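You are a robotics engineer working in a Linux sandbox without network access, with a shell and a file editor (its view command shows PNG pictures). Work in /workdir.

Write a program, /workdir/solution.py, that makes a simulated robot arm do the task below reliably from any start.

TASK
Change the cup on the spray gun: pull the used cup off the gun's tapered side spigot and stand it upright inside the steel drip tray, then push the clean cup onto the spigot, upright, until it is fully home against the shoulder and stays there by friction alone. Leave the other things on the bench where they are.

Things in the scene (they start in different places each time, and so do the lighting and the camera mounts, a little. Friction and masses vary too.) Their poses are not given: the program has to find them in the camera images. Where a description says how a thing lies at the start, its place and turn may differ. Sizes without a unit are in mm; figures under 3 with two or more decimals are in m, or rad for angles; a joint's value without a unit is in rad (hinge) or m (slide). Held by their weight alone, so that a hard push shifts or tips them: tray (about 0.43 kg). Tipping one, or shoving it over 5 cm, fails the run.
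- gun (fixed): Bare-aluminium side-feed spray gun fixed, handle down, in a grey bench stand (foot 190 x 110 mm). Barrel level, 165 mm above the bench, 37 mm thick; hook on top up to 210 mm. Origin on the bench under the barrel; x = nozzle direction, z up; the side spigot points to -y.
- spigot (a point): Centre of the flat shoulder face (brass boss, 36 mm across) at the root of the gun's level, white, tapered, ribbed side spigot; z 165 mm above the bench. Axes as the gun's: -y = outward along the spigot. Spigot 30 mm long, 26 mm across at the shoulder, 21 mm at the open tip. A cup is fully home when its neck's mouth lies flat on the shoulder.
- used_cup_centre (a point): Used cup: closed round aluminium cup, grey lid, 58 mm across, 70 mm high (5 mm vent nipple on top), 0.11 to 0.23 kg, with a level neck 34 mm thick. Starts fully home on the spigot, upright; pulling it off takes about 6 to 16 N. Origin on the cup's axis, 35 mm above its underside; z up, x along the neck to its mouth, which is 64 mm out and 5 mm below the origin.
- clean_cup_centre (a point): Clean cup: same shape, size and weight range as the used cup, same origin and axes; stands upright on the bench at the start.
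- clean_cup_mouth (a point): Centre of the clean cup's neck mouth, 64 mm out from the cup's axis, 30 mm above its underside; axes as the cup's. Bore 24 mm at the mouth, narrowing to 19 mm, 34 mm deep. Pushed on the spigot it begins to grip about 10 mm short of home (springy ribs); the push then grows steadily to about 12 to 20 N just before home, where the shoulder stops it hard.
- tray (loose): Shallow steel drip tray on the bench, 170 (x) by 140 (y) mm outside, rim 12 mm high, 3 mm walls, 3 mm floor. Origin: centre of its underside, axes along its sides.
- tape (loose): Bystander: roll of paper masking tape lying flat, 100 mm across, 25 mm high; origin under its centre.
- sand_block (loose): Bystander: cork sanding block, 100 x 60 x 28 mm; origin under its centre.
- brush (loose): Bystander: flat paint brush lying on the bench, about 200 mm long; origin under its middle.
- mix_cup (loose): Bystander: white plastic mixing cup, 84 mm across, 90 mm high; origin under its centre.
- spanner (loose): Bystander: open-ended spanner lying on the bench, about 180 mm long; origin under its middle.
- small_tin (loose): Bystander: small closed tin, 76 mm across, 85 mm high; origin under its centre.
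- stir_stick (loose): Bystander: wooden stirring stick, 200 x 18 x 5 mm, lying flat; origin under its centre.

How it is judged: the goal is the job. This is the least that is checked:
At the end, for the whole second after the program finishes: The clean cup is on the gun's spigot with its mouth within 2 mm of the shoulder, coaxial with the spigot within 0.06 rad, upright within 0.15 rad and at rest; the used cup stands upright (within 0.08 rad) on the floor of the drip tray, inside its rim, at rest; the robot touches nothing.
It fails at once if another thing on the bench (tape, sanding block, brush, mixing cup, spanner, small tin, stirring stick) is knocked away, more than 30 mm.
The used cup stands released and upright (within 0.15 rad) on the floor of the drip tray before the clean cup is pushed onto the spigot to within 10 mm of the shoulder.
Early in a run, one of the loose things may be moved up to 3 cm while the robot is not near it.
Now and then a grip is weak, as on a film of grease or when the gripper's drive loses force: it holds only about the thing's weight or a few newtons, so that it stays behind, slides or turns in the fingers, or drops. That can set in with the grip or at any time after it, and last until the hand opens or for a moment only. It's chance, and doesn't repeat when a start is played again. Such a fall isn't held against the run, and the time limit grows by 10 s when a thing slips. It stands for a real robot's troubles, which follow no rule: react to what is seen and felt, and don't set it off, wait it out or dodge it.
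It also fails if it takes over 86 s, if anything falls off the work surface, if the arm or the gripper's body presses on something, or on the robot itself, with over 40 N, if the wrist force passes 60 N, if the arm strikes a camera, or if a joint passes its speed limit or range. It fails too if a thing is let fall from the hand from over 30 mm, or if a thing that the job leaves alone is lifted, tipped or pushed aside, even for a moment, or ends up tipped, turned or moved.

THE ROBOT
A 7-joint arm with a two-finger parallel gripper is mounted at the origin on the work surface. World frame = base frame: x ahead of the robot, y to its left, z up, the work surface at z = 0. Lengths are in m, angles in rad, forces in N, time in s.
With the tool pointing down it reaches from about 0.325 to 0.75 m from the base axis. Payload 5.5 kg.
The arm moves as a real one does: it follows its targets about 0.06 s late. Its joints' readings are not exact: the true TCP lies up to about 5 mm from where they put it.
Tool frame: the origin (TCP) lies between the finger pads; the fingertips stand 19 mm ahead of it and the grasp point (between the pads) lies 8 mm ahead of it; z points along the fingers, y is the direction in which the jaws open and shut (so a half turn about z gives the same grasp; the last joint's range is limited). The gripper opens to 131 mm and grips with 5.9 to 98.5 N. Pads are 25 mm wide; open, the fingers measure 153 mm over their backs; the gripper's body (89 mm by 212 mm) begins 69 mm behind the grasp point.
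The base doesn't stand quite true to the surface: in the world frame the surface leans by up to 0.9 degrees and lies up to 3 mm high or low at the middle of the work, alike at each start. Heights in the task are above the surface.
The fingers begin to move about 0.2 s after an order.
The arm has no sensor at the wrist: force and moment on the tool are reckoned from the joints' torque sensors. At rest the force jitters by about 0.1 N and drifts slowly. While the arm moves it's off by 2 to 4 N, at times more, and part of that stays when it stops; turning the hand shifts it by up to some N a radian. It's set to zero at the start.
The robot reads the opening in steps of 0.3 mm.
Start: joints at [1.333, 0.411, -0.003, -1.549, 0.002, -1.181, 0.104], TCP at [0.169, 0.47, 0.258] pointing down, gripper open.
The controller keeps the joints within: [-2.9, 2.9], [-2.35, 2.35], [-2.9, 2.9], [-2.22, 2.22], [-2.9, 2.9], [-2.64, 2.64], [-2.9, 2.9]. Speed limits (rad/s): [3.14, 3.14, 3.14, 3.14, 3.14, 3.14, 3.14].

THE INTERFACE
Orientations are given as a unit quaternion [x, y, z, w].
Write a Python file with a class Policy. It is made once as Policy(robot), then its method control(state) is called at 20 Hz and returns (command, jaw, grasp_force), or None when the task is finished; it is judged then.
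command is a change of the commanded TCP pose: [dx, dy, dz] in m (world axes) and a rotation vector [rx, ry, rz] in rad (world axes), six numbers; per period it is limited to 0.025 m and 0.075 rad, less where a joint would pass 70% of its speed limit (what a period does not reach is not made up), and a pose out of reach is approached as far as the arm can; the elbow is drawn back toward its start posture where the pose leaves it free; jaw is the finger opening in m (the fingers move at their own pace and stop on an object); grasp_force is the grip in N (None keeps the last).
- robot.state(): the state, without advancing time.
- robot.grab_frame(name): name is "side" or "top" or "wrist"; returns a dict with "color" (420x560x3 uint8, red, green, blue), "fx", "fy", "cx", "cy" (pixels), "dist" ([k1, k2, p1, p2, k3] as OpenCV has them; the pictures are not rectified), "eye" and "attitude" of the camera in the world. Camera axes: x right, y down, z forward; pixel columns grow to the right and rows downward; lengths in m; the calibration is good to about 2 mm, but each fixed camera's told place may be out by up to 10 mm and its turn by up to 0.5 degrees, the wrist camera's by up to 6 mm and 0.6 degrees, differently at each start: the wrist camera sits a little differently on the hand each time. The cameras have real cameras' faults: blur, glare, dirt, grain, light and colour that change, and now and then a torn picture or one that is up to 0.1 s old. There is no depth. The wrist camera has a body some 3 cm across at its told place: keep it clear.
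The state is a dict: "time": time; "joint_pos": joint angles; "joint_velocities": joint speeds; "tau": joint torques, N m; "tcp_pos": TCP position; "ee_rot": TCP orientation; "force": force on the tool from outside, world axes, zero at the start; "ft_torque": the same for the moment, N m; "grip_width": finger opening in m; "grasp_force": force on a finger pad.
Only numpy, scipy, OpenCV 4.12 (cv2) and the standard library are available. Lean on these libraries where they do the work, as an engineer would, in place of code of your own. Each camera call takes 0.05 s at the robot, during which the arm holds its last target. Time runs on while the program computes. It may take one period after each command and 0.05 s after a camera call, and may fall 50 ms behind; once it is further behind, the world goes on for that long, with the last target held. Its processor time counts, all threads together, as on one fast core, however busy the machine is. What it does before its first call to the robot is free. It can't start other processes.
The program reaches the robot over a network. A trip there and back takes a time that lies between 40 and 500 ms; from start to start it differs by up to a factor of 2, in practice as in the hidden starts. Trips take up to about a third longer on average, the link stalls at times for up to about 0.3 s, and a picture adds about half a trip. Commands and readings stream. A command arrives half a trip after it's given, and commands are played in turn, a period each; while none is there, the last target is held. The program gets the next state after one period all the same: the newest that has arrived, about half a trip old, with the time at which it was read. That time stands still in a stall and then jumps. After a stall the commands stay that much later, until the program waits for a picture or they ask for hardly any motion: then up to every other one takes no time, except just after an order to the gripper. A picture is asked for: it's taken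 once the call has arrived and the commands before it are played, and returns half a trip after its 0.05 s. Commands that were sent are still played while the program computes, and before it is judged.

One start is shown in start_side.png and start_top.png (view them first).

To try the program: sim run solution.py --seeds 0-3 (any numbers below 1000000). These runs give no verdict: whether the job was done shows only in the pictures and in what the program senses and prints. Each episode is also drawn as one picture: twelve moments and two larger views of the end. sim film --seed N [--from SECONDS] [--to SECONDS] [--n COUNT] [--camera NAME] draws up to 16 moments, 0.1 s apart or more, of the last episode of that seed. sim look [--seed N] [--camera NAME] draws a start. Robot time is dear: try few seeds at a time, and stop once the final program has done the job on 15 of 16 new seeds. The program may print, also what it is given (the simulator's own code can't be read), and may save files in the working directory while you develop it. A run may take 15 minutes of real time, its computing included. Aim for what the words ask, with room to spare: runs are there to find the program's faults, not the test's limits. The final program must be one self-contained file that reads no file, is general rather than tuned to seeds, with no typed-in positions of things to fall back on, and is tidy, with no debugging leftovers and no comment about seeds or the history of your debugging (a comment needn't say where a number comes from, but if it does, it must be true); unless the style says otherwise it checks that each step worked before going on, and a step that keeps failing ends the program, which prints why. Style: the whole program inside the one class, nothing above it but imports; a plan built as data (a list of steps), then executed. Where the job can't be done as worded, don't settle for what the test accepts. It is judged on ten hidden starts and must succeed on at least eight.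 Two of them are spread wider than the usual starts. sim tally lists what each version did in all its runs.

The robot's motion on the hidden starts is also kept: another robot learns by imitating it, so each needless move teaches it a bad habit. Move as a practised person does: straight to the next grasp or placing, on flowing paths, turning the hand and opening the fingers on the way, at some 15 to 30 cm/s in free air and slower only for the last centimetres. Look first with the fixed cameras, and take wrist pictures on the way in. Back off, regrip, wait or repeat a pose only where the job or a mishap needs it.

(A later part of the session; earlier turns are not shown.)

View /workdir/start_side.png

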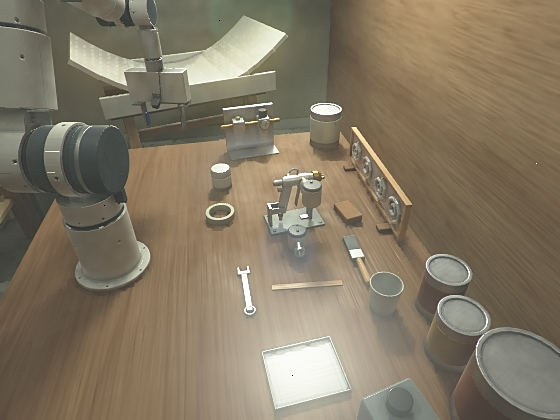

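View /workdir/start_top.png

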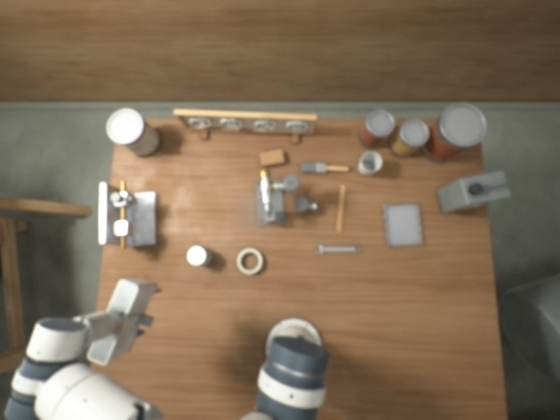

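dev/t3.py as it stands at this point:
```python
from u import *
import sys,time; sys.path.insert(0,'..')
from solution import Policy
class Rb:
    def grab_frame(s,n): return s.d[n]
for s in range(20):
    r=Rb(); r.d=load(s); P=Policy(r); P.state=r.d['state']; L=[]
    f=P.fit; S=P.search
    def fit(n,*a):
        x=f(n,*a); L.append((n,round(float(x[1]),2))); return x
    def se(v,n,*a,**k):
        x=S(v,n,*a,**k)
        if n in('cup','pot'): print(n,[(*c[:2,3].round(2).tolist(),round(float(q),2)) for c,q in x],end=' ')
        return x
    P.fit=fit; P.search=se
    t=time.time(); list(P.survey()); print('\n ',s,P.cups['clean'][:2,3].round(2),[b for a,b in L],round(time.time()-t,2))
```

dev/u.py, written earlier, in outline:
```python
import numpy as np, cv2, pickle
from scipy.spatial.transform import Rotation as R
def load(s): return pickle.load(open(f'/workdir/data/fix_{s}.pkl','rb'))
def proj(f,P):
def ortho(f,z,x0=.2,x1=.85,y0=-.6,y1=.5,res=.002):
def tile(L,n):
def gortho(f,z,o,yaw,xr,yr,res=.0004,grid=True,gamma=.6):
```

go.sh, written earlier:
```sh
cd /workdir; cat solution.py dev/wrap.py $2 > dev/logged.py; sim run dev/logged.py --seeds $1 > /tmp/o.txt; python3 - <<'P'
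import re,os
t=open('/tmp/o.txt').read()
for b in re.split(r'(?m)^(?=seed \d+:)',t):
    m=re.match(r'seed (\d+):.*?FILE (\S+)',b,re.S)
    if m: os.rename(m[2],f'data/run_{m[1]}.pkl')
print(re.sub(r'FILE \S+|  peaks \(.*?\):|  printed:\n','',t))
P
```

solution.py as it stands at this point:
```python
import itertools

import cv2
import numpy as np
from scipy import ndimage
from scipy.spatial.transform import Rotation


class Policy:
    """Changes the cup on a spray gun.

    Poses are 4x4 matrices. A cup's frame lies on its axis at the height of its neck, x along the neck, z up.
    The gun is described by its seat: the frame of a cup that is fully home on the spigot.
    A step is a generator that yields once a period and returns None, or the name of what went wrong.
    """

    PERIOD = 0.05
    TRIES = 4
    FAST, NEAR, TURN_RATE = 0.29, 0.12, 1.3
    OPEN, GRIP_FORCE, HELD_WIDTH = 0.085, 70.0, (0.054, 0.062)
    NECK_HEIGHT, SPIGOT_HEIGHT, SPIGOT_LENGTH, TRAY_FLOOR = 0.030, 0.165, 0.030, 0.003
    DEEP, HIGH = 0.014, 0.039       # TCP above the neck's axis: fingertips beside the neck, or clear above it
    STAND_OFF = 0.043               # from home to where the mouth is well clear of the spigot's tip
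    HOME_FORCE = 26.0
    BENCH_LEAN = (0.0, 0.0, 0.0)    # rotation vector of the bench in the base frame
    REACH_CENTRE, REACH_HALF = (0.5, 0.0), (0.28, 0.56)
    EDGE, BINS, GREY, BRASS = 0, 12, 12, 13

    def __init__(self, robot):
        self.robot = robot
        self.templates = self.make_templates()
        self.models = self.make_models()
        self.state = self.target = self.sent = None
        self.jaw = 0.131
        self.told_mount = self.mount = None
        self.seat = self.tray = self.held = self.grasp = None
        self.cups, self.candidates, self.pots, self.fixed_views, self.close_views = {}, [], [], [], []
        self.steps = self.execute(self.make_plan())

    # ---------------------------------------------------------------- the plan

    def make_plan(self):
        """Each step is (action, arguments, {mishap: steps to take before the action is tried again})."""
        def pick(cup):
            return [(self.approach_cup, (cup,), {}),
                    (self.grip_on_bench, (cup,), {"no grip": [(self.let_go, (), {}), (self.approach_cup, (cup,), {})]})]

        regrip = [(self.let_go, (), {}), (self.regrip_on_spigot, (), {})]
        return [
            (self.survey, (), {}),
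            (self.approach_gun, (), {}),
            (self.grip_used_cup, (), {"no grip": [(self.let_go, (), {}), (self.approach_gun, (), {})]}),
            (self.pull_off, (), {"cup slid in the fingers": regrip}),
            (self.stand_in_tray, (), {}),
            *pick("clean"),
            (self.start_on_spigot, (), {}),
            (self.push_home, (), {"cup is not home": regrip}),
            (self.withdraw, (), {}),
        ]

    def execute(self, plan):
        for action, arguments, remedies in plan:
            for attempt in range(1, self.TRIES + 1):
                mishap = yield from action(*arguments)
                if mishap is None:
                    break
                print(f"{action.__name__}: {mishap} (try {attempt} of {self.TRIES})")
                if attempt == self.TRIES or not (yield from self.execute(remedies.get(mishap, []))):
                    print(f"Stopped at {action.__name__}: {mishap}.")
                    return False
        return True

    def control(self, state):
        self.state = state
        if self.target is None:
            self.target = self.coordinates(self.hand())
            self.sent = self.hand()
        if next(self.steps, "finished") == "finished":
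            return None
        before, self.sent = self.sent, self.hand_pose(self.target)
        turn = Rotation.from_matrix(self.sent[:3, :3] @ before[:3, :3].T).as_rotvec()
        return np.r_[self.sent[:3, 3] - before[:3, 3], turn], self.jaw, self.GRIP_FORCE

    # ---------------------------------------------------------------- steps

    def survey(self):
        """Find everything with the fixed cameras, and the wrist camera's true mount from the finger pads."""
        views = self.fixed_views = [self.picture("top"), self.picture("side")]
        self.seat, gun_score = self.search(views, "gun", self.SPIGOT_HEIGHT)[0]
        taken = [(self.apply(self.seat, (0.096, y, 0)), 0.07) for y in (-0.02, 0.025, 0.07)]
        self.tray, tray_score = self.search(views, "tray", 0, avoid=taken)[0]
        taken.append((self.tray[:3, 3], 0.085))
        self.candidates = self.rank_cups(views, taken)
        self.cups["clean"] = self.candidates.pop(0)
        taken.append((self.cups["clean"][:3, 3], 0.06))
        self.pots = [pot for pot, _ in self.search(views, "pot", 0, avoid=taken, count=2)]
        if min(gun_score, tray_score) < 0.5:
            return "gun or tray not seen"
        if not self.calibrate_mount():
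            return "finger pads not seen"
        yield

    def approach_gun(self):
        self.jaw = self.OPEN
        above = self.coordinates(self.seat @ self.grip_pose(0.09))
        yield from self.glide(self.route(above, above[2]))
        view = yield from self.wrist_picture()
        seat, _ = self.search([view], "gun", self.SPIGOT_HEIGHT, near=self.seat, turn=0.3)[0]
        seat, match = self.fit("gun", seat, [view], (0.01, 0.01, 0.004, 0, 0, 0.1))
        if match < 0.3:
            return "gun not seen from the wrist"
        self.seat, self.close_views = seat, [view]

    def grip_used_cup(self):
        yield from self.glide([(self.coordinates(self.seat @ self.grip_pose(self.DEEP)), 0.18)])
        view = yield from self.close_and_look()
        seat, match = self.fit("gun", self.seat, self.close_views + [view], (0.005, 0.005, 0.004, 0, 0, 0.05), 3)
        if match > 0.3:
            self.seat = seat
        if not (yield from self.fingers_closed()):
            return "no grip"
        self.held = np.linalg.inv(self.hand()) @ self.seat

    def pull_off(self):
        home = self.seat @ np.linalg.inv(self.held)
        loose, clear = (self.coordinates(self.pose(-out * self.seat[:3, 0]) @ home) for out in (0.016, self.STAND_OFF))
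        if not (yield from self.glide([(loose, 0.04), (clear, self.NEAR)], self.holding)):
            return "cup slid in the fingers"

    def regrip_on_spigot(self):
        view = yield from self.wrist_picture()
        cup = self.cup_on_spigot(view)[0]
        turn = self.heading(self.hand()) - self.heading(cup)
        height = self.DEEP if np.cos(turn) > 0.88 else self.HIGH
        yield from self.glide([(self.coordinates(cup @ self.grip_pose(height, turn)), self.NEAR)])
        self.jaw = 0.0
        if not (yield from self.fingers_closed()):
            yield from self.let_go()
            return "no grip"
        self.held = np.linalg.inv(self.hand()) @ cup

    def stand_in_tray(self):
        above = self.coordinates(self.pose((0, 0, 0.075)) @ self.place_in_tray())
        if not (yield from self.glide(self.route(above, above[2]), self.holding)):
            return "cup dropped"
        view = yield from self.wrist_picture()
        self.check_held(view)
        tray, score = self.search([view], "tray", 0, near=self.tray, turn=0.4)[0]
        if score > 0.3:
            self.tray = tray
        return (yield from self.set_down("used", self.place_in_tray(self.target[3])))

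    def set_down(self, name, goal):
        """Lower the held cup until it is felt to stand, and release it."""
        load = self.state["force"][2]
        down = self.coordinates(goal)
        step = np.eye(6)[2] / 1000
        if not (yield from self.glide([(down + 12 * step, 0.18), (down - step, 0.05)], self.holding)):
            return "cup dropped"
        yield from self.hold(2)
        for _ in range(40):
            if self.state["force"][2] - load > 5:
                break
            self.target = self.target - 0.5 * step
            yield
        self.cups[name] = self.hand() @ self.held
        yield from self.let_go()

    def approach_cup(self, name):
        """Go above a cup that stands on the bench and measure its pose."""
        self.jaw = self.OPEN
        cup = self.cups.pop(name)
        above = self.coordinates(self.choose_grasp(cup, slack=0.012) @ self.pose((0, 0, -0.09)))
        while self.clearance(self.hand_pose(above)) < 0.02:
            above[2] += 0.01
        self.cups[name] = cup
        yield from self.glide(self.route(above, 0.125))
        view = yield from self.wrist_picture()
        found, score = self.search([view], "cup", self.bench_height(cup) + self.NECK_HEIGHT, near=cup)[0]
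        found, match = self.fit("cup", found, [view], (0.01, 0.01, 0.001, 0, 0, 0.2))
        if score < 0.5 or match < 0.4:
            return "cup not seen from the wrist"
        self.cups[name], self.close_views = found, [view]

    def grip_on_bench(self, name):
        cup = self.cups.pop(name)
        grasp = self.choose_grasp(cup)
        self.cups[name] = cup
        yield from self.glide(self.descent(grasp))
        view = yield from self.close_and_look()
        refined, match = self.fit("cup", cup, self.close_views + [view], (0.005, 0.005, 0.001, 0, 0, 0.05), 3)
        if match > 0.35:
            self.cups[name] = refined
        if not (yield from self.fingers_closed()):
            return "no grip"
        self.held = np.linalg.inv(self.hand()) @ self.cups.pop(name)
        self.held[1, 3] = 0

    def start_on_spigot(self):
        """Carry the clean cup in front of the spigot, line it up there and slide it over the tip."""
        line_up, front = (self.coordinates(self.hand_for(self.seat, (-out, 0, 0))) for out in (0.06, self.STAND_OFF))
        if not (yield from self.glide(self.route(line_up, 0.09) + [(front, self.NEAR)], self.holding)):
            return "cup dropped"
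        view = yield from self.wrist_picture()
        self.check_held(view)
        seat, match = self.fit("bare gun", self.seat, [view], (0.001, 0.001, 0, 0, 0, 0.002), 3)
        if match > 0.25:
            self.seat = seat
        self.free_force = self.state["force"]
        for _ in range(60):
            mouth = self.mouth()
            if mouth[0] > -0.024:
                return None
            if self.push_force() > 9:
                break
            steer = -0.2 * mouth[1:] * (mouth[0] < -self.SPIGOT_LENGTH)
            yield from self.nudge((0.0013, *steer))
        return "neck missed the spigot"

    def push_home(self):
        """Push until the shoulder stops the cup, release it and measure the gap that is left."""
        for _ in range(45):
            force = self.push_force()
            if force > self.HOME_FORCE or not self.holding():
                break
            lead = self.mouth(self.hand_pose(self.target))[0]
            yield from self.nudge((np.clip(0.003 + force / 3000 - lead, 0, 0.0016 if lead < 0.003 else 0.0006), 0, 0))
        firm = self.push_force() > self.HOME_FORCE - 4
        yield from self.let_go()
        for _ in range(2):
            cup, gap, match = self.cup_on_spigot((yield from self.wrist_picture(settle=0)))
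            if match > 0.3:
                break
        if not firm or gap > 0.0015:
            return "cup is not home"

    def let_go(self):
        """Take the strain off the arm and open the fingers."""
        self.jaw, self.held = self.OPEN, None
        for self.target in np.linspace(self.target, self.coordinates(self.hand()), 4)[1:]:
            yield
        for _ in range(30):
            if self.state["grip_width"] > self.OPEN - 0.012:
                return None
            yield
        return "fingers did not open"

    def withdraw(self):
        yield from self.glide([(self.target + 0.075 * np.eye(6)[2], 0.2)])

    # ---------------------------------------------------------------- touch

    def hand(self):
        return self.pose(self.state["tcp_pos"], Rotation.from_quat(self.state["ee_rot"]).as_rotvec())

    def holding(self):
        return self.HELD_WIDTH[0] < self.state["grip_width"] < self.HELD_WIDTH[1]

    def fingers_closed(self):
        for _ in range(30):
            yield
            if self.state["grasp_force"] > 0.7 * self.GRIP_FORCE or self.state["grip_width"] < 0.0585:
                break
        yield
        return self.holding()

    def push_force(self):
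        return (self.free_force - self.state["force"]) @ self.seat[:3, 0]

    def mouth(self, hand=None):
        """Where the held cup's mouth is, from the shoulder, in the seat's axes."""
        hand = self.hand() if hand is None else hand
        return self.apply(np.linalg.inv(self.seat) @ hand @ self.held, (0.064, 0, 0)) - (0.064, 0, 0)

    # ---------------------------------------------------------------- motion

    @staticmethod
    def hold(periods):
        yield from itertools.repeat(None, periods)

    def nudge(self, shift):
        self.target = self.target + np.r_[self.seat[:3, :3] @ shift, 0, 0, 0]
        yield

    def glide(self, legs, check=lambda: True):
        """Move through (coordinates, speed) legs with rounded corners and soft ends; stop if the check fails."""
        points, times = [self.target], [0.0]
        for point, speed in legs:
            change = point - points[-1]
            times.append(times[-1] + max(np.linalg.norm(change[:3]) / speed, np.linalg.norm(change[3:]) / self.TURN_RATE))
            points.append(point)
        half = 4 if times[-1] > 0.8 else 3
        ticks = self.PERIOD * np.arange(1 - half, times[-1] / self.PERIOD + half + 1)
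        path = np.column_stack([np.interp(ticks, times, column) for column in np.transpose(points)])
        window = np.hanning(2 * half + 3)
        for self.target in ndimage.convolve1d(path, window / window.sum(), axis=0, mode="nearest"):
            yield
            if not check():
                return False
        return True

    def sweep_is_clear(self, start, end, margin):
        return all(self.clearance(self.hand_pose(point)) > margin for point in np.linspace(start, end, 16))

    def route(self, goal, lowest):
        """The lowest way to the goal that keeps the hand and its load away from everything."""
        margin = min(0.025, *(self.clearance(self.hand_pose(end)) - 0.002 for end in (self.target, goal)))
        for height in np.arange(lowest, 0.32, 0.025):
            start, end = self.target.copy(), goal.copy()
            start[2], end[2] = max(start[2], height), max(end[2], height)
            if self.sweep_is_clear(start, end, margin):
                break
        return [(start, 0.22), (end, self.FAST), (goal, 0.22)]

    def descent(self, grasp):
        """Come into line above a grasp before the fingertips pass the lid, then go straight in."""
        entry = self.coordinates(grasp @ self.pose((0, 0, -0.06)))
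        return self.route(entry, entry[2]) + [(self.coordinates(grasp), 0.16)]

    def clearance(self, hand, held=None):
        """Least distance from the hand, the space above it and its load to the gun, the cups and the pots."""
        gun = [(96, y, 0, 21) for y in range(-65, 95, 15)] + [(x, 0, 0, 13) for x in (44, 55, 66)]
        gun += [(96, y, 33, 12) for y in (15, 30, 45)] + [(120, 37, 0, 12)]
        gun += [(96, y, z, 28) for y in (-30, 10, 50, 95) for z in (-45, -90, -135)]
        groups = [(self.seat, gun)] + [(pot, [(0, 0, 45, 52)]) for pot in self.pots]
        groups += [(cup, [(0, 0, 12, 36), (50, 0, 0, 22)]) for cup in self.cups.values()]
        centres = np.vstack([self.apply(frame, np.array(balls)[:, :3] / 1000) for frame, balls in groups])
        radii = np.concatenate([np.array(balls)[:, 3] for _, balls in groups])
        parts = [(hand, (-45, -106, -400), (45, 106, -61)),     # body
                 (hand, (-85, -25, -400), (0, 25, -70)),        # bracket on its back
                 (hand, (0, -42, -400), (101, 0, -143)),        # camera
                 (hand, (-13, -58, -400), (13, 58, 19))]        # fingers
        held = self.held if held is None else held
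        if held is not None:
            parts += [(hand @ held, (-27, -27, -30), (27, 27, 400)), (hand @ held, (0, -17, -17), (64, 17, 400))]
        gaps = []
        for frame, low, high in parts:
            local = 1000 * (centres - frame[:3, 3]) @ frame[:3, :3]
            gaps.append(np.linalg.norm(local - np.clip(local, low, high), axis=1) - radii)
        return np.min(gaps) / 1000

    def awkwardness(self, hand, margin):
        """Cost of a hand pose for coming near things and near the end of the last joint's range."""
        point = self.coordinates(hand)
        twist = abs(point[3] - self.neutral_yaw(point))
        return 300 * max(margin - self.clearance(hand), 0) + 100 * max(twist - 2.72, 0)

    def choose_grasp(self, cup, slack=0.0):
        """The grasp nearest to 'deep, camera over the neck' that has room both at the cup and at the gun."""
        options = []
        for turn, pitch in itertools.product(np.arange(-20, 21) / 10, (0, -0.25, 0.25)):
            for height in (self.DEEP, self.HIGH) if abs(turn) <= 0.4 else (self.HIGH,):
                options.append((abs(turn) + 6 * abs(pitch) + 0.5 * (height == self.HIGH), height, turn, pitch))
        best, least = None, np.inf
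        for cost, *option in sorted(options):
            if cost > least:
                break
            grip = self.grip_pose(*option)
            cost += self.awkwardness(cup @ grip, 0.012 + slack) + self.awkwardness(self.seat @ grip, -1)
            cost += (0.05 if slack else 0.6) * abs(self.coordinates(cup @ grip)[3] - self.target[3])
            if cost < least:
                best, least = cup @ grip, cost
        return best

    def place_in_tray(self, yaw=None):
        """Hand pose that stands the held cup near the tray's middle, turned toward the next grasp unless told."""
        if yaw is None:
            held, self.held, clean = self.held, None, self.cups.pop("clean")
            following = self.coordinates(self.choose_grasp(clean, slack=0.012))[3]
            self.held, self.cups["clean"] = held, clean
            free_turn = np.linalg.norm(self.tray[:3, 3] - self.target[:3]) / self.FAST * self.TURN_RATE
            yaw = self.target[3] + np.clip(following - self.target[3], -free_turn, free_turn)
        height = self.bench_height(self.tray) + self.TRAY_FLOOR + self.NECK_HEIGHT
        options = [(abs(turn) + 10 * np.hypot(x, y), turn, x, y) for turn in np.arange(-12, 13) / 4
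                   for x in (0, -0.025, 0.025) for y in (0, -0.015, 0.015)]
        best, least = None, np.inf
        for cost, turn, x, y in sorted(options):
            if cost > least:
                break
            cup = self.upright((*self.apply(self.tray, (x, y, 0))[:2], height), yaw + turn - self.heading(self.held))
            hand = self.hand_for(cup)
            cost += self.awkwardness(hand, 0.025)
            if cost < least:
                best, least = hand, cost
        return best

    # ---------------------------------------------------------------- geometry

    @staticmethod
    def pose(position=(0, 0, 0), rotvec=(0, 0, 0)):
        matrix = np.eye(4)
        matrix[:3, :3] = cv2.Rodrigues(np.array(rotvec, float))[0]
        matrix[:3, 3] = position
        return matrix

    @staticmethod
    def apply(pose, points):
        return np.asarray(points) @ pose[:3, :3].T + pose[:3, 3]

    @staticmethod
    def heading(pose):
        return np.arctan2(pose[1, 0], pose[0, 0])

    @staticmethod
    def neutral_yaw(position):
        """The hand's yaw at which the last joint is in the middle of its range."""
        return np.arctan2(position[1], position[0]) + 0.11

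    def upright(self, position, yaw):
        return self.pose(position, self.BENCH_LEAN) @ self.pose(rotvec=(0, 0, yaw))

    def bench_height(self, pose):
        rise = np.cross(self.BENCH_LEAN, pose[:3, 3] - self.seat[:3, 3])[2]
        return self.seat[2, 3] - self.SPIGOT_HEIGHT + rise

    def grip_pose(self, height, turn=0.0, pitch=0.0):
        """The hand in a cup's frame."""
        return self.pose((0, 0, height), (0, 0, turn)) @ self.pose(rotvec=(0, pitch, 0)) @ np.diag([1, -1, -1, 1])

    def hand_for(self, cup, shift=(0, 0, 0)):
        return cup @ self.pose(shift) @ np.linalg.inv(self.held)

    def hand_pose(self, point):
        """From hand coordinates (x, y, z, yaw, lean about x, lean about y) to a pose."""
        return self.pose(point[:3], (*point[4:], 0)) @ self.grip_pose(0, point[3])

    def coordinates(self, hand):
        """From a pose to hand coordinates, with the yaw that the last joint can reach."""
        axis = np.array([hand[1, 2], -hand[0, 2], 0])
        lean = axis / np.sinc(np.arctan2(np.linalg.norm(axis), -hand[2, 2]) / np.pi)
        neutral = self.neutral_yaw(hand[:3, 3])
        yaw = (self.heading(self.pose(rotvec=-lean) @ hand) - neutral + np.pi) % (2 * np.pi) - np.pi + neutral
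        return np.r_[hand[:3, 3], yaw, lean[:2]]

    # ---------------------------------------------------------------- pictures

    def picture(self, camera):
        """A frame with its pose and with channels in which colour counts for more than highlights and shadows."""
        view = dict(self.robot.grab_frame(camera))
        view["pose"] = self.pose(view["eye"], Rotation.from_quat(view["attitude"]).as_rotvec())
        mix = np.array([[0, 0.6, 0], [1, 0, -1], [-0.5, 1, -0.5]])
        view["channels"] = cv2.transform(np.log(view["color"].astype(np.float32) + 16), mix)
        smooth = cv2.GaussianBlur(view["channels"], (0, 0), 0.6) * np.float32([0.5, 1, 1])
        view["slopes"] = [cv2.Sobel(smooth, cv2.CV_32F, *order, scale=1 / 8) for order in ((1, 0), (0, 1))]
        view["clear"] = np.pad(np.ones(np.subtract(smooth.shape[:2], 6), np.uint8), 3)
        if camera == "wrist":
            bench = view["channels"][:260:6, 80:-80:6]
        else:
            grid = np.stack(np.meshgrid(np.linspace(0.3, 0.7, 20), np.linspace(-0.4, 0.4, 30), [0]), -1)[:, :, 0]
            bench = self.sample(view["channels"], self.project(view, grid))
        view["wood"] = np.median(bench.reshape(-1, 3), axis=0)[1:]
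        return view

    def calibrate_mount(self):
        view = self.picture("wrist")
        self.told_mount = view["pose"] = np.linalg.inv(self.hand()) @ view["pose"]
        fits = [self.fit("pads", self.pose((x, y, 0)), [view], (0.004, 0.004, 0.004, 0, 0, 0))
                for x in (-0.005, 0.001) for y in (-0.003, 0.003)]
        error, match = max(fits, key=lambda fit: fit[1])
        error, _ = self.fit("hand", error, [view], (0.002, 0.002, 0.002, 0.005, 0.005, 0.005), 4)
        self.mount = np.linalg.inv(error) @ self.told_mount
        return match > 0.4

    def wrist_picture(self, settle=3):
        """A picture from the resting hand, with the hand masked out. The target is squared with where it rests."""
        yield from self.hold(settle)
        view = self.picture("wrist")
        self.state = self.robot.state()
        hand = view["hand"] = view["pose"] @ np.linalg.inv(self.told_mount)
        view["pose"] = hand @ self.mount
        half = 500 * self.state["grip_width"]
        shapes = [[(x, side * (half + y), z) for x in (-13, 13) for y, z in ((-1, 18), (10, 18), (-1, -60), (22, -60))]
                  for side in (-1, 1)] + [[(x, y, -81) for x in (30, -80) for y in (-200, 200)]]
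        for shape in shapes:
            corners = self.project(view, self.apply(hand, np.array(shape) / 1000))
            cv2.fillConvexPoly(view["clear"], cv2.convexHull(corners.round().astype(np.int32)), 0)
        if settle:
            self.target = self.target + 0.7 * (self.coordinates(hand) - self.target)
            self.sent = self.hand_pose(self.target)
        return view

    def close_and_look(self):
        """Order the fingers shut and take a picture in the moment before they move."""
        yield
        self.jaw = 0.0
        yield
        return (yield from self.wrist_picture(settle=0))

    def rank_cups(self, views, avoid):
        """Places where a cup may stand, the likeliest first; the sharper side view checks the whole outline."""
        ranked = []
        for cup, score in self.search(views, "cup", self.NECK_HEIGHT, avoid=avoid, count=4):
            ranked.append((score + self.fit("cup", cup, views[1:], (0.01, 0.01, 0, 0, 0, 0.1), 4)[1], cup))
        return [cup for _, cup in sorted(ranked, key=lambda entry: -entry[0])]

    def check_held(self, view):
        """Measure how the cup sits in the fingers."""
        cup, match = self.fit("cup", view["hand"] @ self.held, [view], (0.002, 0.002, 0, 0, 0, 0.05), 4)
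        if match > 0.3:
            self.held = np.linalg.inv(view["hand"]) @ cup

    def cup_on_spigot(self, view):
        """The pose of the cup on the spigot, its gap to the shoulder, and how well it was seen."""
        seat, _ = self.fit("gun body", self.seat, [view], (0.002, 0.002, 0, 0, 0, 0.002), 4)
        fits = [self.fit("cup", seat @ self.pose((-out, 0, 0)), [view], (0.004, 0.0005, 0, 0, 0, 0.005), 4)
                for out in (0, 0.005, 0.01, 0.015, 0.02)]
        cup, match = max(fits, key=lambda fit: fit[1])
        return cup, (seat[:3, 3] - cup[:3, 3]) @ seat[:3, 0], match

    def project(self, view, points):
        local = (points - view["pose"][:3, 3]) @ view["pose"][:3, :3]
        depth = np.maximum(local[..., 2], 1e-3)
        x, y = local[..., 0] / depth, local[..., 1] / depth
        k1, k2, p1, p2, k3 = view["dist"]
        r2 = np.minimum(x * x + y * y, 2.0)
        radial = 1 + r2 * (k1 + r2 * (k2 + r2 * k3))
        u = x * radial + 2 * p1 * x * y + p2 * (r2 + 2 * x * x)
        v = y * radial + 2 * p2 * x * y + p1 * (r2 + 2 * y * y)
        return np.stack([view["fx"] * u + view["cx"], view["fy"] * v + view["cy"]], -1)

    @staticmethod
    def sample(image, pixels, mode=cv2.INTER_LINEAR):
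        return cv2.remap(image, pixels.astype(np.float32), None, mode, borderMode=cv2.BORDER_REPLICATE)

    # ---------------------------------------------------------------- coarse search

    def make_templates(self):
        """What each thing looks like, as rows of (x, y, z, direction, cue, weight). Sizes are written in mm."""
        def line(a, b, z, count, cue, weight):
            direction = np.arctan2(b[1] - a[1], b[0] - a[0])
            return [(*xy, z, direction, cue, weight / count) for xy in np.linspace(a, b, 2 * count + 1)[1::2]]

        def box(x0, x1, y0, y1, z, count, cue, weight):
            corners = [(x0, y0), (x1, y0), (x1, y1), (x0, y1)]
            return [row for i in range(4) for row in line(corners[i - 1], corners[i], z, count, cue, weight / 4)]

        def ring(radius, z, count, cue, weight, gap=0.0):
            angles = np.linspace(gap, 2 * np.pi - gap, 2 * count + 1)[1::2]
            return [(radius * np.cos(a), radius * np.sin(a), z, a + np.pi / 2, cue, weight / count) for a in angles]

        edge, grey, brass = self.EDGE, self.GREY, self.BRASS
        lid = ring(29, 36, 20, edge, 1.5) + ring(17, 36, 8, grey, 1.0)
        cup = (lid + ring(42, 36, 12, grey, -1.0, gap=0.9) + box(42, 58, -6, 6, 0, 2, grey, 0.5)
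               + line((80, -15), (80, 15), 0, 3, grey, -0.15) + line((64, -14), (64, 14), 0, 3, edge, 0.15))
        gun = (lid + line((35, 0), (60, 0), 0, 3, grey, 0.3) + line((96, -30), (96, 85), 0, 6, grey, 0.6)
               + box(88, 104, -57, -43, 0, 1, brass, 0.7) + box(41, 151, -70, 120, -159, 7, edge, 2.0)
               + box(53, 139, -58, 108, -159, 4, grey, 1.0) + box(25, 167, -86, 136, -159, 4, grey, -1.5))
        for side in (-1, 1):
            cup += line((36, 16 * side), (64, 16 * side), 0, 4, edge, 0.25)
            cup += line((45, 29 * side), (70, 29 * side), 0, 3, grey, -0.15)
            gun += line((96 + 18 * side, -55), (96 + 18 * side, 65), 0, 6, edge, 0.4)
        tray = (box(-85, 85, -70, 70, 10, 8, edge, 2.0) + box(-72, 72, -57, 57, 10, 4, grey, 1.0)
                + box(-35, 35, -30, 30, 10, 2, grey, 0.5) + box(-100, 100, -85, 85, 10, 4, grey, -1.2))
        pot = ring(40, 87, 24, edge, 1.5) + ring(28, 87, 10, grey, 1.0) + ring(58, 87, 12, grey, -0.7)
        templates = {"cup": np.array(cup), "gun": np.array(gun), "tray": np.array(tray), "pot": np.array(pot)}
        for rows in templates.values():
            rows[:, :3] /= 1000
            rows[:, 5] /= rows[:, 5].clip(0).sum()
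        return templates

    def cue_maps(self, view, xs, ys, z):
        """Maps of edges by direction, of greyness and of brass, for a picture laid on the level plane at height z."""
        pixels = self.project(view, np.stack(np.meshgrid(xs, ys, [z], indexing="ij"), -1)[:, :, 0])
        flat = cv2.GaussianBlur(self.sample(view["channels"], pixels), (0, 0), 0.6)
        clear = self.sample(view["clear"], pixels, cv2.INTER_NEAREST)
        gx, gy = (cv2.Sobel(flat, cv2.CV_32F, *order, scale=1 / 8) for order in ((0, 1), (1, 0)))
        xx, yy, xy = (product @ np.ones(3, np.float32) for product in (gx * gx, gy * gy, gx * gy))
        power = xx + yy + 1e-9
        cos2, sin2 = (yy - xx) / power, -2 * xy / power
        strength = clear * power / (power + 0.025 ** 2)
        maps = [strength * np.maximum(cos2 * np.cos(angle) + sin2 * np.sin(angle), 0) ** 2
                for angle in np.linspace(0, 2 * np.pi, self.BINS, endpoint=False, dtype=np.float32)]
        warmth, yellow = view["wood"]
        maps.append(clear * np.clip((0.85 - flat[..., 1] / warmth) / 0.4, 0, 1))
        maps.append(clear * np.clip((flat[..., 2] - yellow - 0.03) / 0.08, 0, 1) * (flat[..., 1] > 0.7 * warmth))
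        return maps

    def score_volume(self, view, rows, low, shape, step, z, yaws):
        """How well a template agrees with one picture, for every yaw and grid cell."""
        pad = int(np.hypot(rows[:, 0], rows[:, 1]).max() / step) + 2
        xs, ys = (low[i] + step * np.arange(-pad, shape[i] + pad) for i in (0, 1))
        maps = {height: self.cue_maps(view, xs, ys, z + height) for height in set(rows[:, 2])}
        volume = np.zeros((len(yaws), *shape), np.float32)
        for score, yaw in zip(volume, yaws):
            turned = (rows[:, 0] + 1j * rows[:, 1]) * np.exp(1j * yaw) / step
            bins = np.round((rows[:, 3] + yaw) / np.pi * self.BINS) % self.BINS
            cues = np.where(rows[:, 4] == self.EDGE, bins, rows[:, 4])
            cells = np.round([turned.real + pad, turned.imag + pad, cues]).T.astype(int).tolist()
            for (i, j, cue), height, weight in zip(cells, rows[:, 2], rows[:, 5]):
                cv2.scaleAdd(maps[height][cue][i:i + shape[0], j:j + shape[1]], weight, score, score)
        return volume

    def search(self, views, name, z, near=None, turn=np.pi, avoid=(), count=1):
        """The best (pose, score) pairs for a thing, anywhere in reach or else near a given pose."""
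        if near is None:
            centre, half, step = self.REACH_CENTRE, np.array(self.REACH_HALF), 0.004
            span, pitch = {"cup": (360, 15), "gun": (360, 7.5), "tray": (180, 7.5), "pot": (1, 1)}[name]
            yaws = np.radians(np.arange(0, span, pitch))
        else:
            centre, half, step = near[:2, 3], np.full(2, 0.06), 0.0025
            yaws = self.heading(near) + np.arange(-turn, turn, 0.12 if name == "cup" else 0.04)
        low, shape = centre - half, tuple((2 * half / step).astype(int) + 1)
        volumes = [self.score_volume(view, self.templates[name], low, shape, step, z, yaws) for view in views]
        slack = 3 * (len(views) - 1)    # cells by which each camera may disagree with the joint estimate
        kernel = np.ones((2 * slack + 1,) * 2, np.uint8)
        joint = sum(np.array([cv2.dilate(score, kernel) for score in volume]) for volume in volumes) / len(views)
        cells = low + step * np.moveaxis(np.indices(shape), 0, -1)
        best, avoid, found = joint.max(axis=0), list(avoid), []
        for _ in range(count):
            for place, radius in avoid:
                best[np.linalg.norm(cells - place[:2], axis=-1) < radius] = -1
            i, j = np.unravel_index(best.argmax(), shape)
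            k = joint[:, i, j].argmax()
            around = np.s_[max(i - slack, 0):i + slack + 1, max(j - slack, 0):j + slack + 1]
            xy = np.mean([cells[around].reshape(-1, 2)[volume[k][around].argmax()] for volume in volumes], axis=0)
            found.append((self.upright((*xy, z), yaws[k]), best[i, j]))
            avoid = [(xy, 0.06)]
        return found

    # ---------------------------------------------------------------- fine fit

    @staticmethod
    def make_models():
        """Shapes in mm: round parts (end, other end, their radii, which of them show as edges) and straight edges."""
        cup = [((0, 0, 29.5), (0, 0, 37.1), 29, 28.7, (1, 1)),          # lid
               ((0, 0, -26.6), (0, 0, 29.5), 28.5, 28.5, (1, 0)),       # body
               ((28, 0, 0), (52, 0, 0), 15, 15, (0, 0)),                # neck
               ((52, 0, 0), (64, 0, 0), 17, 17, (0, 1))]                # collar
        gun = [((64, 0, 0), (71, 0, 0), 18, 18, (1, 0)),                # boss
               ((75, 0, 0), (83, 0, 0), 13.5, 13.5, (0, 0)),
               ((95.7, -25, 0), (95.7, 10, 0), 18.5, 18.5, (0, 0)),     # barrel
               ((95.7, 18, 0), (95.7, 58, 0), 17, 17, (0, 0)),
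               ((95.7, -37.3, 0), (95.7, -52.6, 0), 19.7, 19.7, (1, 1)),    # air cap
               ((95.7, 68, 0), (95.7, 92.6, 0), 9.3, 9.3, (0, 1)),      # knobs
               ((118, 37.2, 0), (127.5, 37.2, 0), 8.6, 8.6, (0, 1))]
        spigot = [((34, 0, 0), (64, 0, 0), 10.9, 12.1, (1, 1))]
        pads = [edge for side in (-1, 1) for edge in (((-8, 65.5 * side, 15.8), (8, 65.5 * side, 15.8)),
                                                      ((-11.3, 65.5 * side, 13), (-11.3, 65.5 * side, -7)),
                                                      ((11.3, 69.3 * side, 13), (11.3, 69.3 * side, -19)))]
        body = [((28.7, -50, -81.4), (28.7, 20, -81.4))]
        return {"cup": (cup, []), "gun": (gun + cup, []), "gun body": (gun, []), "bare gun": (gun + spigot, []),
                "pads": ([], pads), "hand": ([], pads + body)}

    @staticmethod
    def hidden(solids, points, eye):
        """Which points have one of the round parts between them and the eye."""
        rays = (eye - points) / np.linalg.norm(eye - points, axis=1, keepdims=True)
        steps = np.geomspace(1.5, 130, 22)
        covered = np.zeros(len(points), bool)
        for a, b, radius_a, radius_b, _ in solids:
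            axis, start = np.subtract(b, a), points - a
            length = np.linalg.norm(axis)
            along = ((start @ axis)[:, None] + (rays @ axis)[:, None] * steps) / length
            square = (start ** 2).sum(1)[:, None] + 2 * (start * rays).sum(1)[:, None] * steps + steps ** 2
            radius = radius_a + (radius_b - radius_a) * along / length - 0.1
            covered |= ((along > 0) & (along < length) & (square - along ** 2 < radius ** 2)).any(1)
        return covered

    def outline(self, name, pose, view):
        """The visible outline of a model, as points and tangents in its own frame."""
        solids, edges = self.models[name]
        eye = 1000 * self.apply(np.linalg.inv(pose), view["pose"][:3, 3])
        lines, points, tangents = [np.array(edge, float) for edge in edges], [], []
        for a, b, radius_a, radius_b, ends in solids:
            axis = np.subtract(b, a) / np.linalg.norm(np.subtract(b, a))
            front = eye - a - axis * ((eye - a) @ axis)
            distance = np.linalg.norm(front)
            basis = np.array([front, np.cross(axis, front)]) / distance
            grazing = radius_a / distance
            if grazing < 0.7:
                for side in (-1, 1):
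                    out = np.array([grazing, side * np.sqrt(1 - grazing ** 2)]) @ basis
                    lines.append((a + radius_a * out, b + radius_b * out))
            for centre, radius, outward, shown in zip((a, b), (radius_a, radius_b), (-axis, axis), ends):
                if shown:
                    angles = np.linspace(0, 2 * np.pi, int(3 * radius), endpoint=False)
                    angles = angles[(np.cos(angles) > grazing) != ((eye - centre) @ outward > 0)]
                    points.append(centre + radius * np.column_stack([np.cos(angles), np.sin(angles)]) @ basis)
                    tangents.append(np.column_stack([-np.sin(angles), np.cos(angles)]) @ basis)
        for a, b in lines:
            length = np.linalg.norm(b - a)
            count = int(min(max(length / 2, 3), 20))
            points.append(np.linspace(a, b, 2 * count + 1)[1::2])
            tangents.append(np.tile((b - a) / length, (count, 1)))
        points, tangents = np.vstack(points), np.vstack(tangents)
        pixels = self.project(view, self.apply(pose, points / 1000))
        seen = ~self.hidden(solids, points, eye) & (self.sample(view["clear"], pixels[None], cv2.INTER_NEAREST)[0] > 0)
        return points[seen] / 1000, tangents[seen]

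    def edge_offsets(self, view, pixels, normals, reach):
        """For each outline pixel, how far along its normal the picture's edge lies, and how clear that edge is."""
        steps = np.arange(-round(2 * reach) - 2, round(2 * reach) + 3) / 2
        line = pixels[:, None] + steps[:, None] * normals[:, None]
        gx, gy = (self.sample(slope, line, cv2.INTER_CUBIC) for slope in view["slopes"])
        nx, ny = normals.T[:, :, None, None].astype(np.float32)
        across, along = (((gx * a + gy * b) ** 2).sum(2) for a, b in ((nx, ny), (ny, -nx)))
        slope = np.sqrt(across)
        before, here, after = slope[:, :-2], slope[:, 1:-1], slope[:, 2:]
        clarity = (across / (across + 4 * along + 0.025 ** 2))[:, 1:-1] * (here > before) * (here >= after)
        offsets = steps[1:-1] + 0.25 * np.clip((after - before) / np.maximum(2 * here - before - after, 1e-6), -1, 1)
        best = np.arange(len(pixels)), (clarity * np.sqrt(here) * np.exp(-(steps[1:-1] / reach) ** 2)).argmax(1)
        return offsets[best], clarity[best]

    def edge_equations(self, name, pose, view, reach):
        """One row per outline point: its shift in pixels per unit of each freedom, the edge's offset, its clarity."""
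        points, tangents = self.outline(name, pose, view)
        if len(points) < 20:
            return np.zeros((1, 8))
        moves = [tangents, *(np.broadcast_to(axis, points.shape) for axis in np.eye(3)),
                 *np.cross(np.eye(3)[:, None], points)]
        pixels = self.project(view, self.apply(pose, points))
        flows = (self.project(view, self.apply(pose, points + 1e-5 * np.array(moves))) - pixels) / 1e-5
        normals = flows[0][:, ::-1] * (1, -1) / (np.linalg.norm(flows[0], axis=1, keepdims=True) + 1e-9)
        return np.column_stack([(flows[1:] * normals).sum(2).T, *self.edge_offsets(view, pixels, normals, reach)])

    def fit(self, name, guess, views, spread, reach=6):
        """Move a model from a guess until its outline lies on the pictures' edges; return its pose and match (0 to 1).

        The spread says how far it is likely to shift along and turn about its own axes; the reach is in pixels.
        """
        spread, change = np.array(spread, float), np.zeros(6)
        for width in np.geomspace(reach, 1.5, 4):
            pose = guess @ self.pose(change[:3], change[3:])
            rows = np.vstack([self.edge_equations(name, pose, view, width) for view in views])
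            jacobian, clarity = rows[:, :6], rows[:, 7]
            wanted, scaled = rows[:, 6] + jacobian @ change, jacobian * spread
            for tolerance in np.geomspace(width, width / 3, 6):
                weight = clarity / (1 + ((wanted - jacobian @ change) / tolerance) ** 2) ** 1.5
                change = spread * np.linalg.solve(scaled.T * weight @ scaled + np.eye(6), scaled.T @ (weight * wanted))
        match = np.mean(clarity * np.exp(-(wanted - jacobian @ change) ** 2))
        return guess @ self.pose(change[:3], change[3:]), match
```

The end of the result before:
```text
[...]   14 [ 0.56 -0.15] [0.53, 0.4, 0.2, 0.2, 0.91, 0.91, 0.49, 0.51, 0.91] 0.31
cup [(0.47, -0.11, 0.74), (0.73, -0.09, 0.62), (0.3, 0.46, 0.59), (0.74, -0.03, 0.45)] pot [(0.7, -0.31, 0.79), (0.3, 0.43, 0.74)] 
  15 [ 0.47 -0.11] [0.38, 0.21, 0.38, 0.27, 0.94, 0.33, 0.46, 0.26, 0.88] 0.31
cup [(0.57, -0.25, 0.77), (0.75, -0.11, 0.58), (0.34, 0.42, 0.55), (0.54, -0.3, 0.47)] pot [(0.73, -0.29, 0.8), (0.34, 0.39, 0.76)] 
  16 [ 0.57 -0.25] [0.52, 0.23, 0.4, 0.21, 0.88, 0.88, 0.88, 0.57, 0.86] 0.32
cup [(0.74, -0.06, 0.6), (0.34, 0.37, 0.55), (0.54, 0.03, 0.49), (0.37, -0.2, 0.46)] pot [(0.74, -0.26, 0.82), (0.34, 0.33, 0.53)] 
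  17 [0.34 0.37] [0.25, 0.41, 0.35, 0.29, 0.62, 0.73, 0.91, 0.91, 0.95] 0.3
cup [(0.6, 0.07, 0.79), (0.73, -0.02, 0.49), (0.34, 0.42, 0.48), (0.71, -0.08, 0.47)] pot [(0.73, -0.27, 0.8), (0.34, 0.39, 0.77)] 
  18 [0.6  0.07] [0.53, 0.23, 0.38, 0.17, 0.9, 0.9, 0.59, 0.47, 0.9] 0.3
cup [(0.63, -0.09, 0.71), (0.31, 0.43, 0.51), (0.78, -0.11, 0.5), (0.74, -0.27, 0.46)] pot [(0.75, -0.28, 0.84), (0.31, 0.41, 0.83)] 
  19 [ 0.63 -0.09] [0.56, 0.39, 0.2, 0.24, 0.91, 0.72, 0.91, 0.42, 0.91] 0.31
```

```bash
cd /workdir; python3 - <<'E'
t=open('solution.py').read()
t=t.replace('''        ranked = []
        for cup, score in self.search(views, "cup", self.NECK_HEIGHT, avoid=avoid, count=4):
            ranked.append((score + self.fit("cup", cup, views[1:], (0.01, 0.01, 0, 0, 0, 0.1), 4)[1], cup))
''','''        ranked = []
        for cup, score in self.search(views, "cup", self.NECK_HEIGHT, avoid=avoid, count=6):
            if not any(np.linalg.norm((cup - pot)[:2, 3]) < 0.055 and rival > score for pot, rival in pots):
                ranked.append((score + 1.5 * self.fit("cup", cup, views[1:], (0.01, 0.01, 0, 0, 0, 0.1), 4)[1], cup))
''').replace("def rank_cups(self, views, avoid)","def rank_cups(self, views, avoid, pots)")
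t=t.replace('''        self.candidates = self.rank_cups(views, taken)
        self.cups["clean"] = self.candidates.pop(0)
        taken.append((self.cups["clean"][:3, 3], 0.06))
        self.pots = [pot for pot, _ in self.search(views, "pot", 0, avoid=taken, count=2)]
''','''        pots = self.search(views, "pot", 0, avoid=taken, count=2)
        self.candidates = self.rank_cups(views, taken, pots)
        clean = self.cups["clean"] = self.candidates.pop(0)
        self.pots = [pot for pot, _ in pots if np.linalg.norm((clean - pot)[:2, 3]) > 0.055]
''')
open('solution.py','w').write(t)
E
(cd dev; python3 t3.py | grep '^ ' | cut -c1-22 | tr '\n' ' '); bash dev/go.sh 19; ls -t pics | head -1
```

```text
  0 [0.6  0.05] [0.17,   1 [ 0.45 -0.29] [0.4   2 [ 0.42 -0.21] [0.5   3 [0.54 0.09] [0.53,   4 [ 0.65 -0.19] [0.3   5 [0.49 0.02] [0.5,    6 [ 0.56 -0.01] [0.4   7 [ 0.62 -0.1 ] [0.4   8 [ 0.53 -0.38] [0.5   9 [ 0.48 -0.24] [0.3   10 [ 0.61 -0.09] [0.   11 [ 0.57 -0.11] [0.   12 [0.55 0.05] [0.49   13 [ 0.49 -0.15] [0.   14 [ 0.56 -0.15] [0.   15 [ 0.47 -0.11] [0.   16 [ 0.57 -0.25] [0.   17 [0.54 0.03] [0.25   18 [0.6  0.07] [0.53   19 [ 0.63 -0.09] [0. seed 19: ran (21.74 s, 0.32 s of it while the program computed)
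 {'wrist_N': 31.3, 'joint_speed': 0.27}
     survey@0.0 approach_gun@1.1 grip_used_cup@3.3 pull_off@4.7 stand_in_tray@5.6 approach_cup@10.2 grip_on_bench@12.5 start_on_spigot@13.9 push_home@17.3 withdraw@19.6
seed 19 drawn, picture: /workdir/pics/film_25_19.png
1 run

film_25_19.png
```

View /workdir/pics/film_25_19.png

```bash
cd /workdir; cat > dev/an.py <<'E'
from u import *
import sys; sys.path.insert(0,'/workdir')
from solution import Policy
np.set_printoptions(suppress=True,linewidth=200)
P=Policy(None); r=pickle.load(open(f'/workdir/data/run_{sys.argv[1]}.pkl','rb'))
if len(sys.argv)==2:
    for st,n,v,res in r['search'][4:]: print(st,'search',n,v,(res[0][0][:3,3]*1e3).round(),round(P.heading(res[0][0]),2),round(float(res[0][1]),2))
    for st,n,v,g,T,m in r['fits']:
        if st!='survey':
            d=np.linalg.inv(g)@T; print(st,n,[i for i,_ in v],(T[:3,3]*1e3).round(1),(d[:3,3]*1e3).round(1),R.from_matrix(d[:3,:3]).as_rotvec().round(3),round(m,2))
else:
    a,b=map(float,sys.argv[2:4])
    for step,st,tg,jaw,seat,held in [l for l in r['log'] if a<=l[1]['time']<=b][::int(sys.argv[4]) if len(sys.argv)>4 else 2]:
        P.state,P.seat,P.held=st,seat,held
        print(step[:9],round(st['time'],2),((P.mouth() if held is not None and step[:5] in('start','push_','pull_','enter') else st['tcp_pos'])*1e3).round(1),((tg[:3]-st['tcp_pos'])@seat[:3,:3]*1e3).round(1),(st['force']@seat[:3,:3]).round(1),round(st['grip_width']*1e3,1),round(st['grasp_force']))
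E
python3 dev/an.py 19; python3 dev/an.py 19 8.8 10; python3 dev/an.py 19 16 19.3
```

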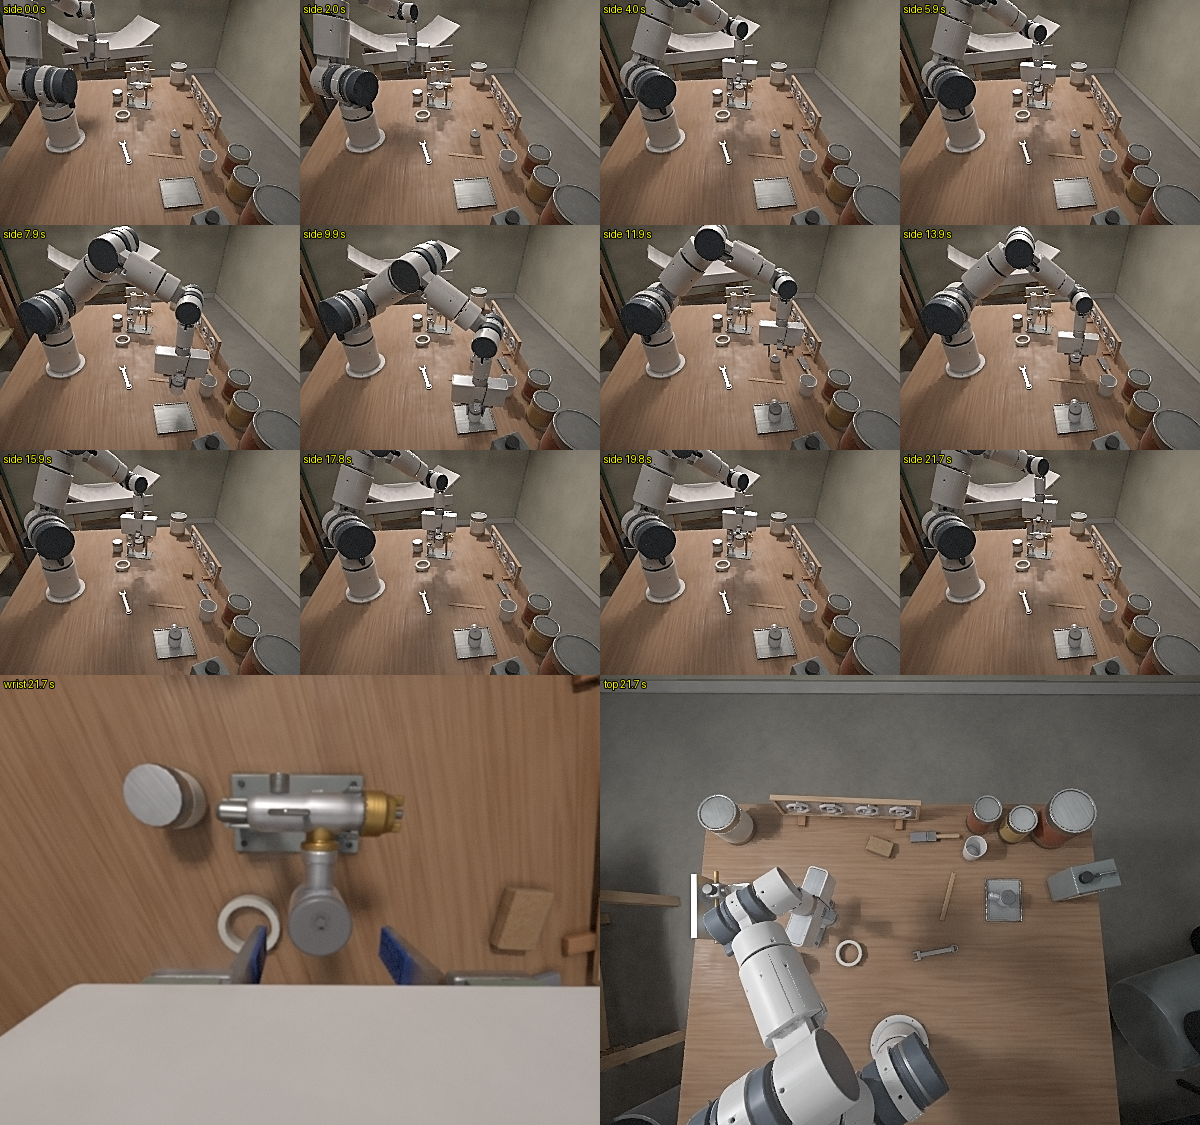

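```text
approach_gun search gun [3] [455. 236. 165.] 1.25 0.77
stand_in_tray search tray [5] [ 540. -414.    0.] -0.08 0.69
approach_cup search cup [6] [625. -99.  33.] 1.29 0.84
approach_gun gun [3] [453.7 238.  168.6] [1.  1.7 3.6] [ 0.     0.    -0.008] 0.63
grip_used_cup gun [3, 4] [454.  237.6 168.3] [-0.3 -0.4 -0.3] [ 0.     0.    -0.002] 0.52
stand_in_tray cup [5] [ 582.6 -406.3  110.3] [ 0.4 -0.9 -0. ] [-0.    0.    0.01] 0.56
approach_cup cup [6] [623.7 -98.3  34.4] [-0.2  1.3  1.1] [0.    0.    0.032] 0.77
grip_on_bench cup [6, 7] [624.1 -98.6  34.6] [-0.2 -0.4  0.2] [ 0.     0.    -0.011] 0.65
start_on_spigot cup [8] [441.1 196.1 168.2] [-0.   0.1  0. ] [ 0.    -0.     0.001] 0.62
start_on_spigot bare gun [8] [455.1 236.9 168.3] [-0.3 -1.3  0. ] [ 0.     0.    -0.002] 0.48
push_home gun body [9] [454.7 237.  168.3] [-0.   0.5  0. ] [0.    0.    0.001] 0.5
push_home cup [9] [454.8 238.  168.3] [1.  0.2 0. ] [0.    0.    0.001] 0.59
push_home cup [9] [454.8 238.  168.3] [5.9 0.2 0. ] [0.    0.    0.001] 0.59
push_home cup [9] [450.8 228.8 168.3] [0.9 1.  0. ] [ 0.     0.    -0.001] 0.26
push_home cup [9] [448.6 224.5 168.3] [1.2 1.7 0. ] [0.    0.    0.003] 0.25
push_home cup [9] [447.6 220.4 168.3] [2.  1.2 0. ] [0.    0.    0.003] 0.21
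stand_in_ 8.84 [ 583.9 -406.6  124.9] [ -7.7  14.9 -22.5] [ 2.5  1.3 -4.9] 57.0 70
stand_in_ 8.93 [ 584.1 -406.4  121. ] [-12.9  24.1 -33.3] [ 2.5 -0.6 -2.9] 57.0 70
stand_in_ 9.03 [ 576.9 -404.5  106.7] [-17.   25.2 -33.2] [ 2.6  0.  -4.2] 57.0 70
stand_in_ 9.12 [ 568.3 -406.8   96.6] [-15.1  23.4 -34. ] [ 1.2 -0.3 -3.6] 57.0 70
stand_in_ 9.22 [ 557.8 -409.    81.4] [-10.5  15.8 -25.4] [ 1.5  0.3 -4.8] 57.0 70
stand_in_ 9.34 [ 548.  -411.4   69.1] [ -5.1   7.4 -17.4] [ 0.1  2.3 -3.9] 57.0 70
stand_in_ 9.44 [ 545.5 -413.2   63.4] [ -2.5   5.6 -13.9] [ 1.   0.4 -3.5] 57.0 70
stand_in_ 9.54 [ 544.3 -413.3   57.2] [-2.1  4.5 -8. ] [ 1.7  0.5 -3.9] 57.0 70
stand_in_ 9.64 [ 543.2 -412.7   52.3] [-2.2  3.3 -3.2] [ 2.4  0.7 -2.8] 57.0 70
stand_in_ 9.72 [ 543.  -413.2   51.7] [-1.1  2.2 -2. ] [4.  1.5 4.6] 57.0 70
stand_in_ 9.83 [ 542.6 -413.7   51.7] [ 0.6 -0.2  0. ] [3.8 0.3 3.7] 57.0 70
stand_in_ 9.94 [ 542.3 -414.1   51.6] [ 1.1 -0.3  0.1] [4.2 0.  6.2] 57.0 70
start_on_ 16.01 [-51.7  -0.1   0.3] [10.   0.6 -0.2] [ 2.5  1.2 -7.8] 57.3 70
start_on_ 16.57 [-42.3   0.6  -0.3] [ 3.1 -0.4  0.5] [ 2.2  1.1 -3.3] 57.3 70
start_on_ 16.68 [-41.7   0.7  -0.3] [ 5.2 -0.7  0.6] [ 1.5  0.8 -3.3] 57.3 70
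start_on_ 16.77 [-38.2   0.7  -0.3] [ 4.3 -0.9  0.7] [ 2.1  1.1 -2.9] 57.3 70
start_on_ 16.88 [-35.1   0.9  -0.4] [ 3.8 -1.4  0.9] [ 1.9  2.  -2.9] 57.3 70
start_on_ 16.98 [-32.5   0.8  -0.3] [ 3.8 -1.6  1.1] [ 1.4  1.8 -2.5] 57.3 70
start_on_ 17.06 [-30.5   0.4  -0.2] [ 4.4 -1.4  1. ] [ 1.3  0.9 -2.7] 57.3 70
start_on_ 17.17 [-28.   -0.1  -0. ] [ 4.5 -0.9  0.8] [ 1.4  0.6 -2.5] 57.3 70
start_on_ 17.27 [-25.1  -0.4   0.1] [ 4.2 -0.6  0.7] [ 1.5  1.3 -3.1] 57.3 70
push_home 17.37 [-22.7  -0.4   0.1] [ 5.  -0.6  0.7] [ 1.6  1.5 -3.7] 57.3 70
push_home 17.48 [-20.   -0.3   0.1] [ 5.4 -0.7  0.7] [ 1.6  1.9 -3.6] 57.3 70
push_home 17.57 [-18.9  -0.2  -0. ] [ 7.6 -0.9  0.8] [ 1.3  1.9 -4.4] 57.3 70
push_home 17.67 [-16.8  -0.3   0. ] [ 8.7 -0.7  0.7] [ 0.5  2.1 -4.4] 57.3 70
push_home 17.77 [-13.    0.   -0.1] [ 8.  -1.   0.8] [ 0.3  2.3 -5.1] 57.3 70
push_home 17.85 [-10.4   0.1  -0.2] [ 8.7 -1.1  0.9] [-0.6  2.7 -5.4] 57.3 70
push_home 17.98 [-6.7  0.3 -0.3] [ 8.2 -1.3  1. ] [-2.   4.2 -5.4] 57.3 70
push_home 18.07 [-4.1  0.3 -0.4] [ 7.8 -1.3  1. ] [-3.8  5.  -5.1] 57.3 70
push_home 18.14 [-2.3  0.3 -0.4] [ 7.1 -1.3  1. ] [-4.5  5.  -4.7] 57.3 70
push_home 18.27 [ 0.4  0.4 -0.7] [ 5.6 -1.4  1.1] [-10.5   4.7  -1.3] 57.3 70
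push_home 18.38 [ 0.4  0.4 -1. ] [ 6.7 -1.4  1.2] [-13.7   5.7   1.6] 57.3 70
push_home 18.48 [ 0.5  0.4 -1.1] [ 7.9 -1.5  1.2] [-15.9   6.3   1.9] 57.3 70
push_home 18.57 [ 0.4  0.4 -1.3] [ 9.1 -1.5  1.2] [-18.3   6.6   2.7] 57.3 70
push_home 18.68 [ 0.5  0.3 -1.5] [10.  -1.5  1.3] [-20.6   6.8   3.3] 57.3 70
push_home 18.77 [ 0.5  0.3 -1.6] [10.8 -1.4  1.3] [-22.9   7.3   4.6] 57.3 70
push_home 18.88 [455.8 238.6 180. ] [ 3.6 -0.5  0.5] [-26.2   7.1   5.9] 57.3 70
push_home 18.98 [455.8 238.6 179.9] [-0.   0.   0.1] [-28.    7.6   7. ] 57.3 70
push_home 19.07 [455.8 238.7 179.9] [-0.1  0.   0.1] [-26.5   6.3   6.6] 57.3 70
push_home 19.18 [455.7 238.6 180.2] [-0.  -0.  -0.1] [-18.1   2.4  -0. ] 57.3 70
push_home 19.27 [457.9 243.2 180.9] [-5.   0.6 -0.9] [ 6.  -2.3 -1.1] 65.0 0
```

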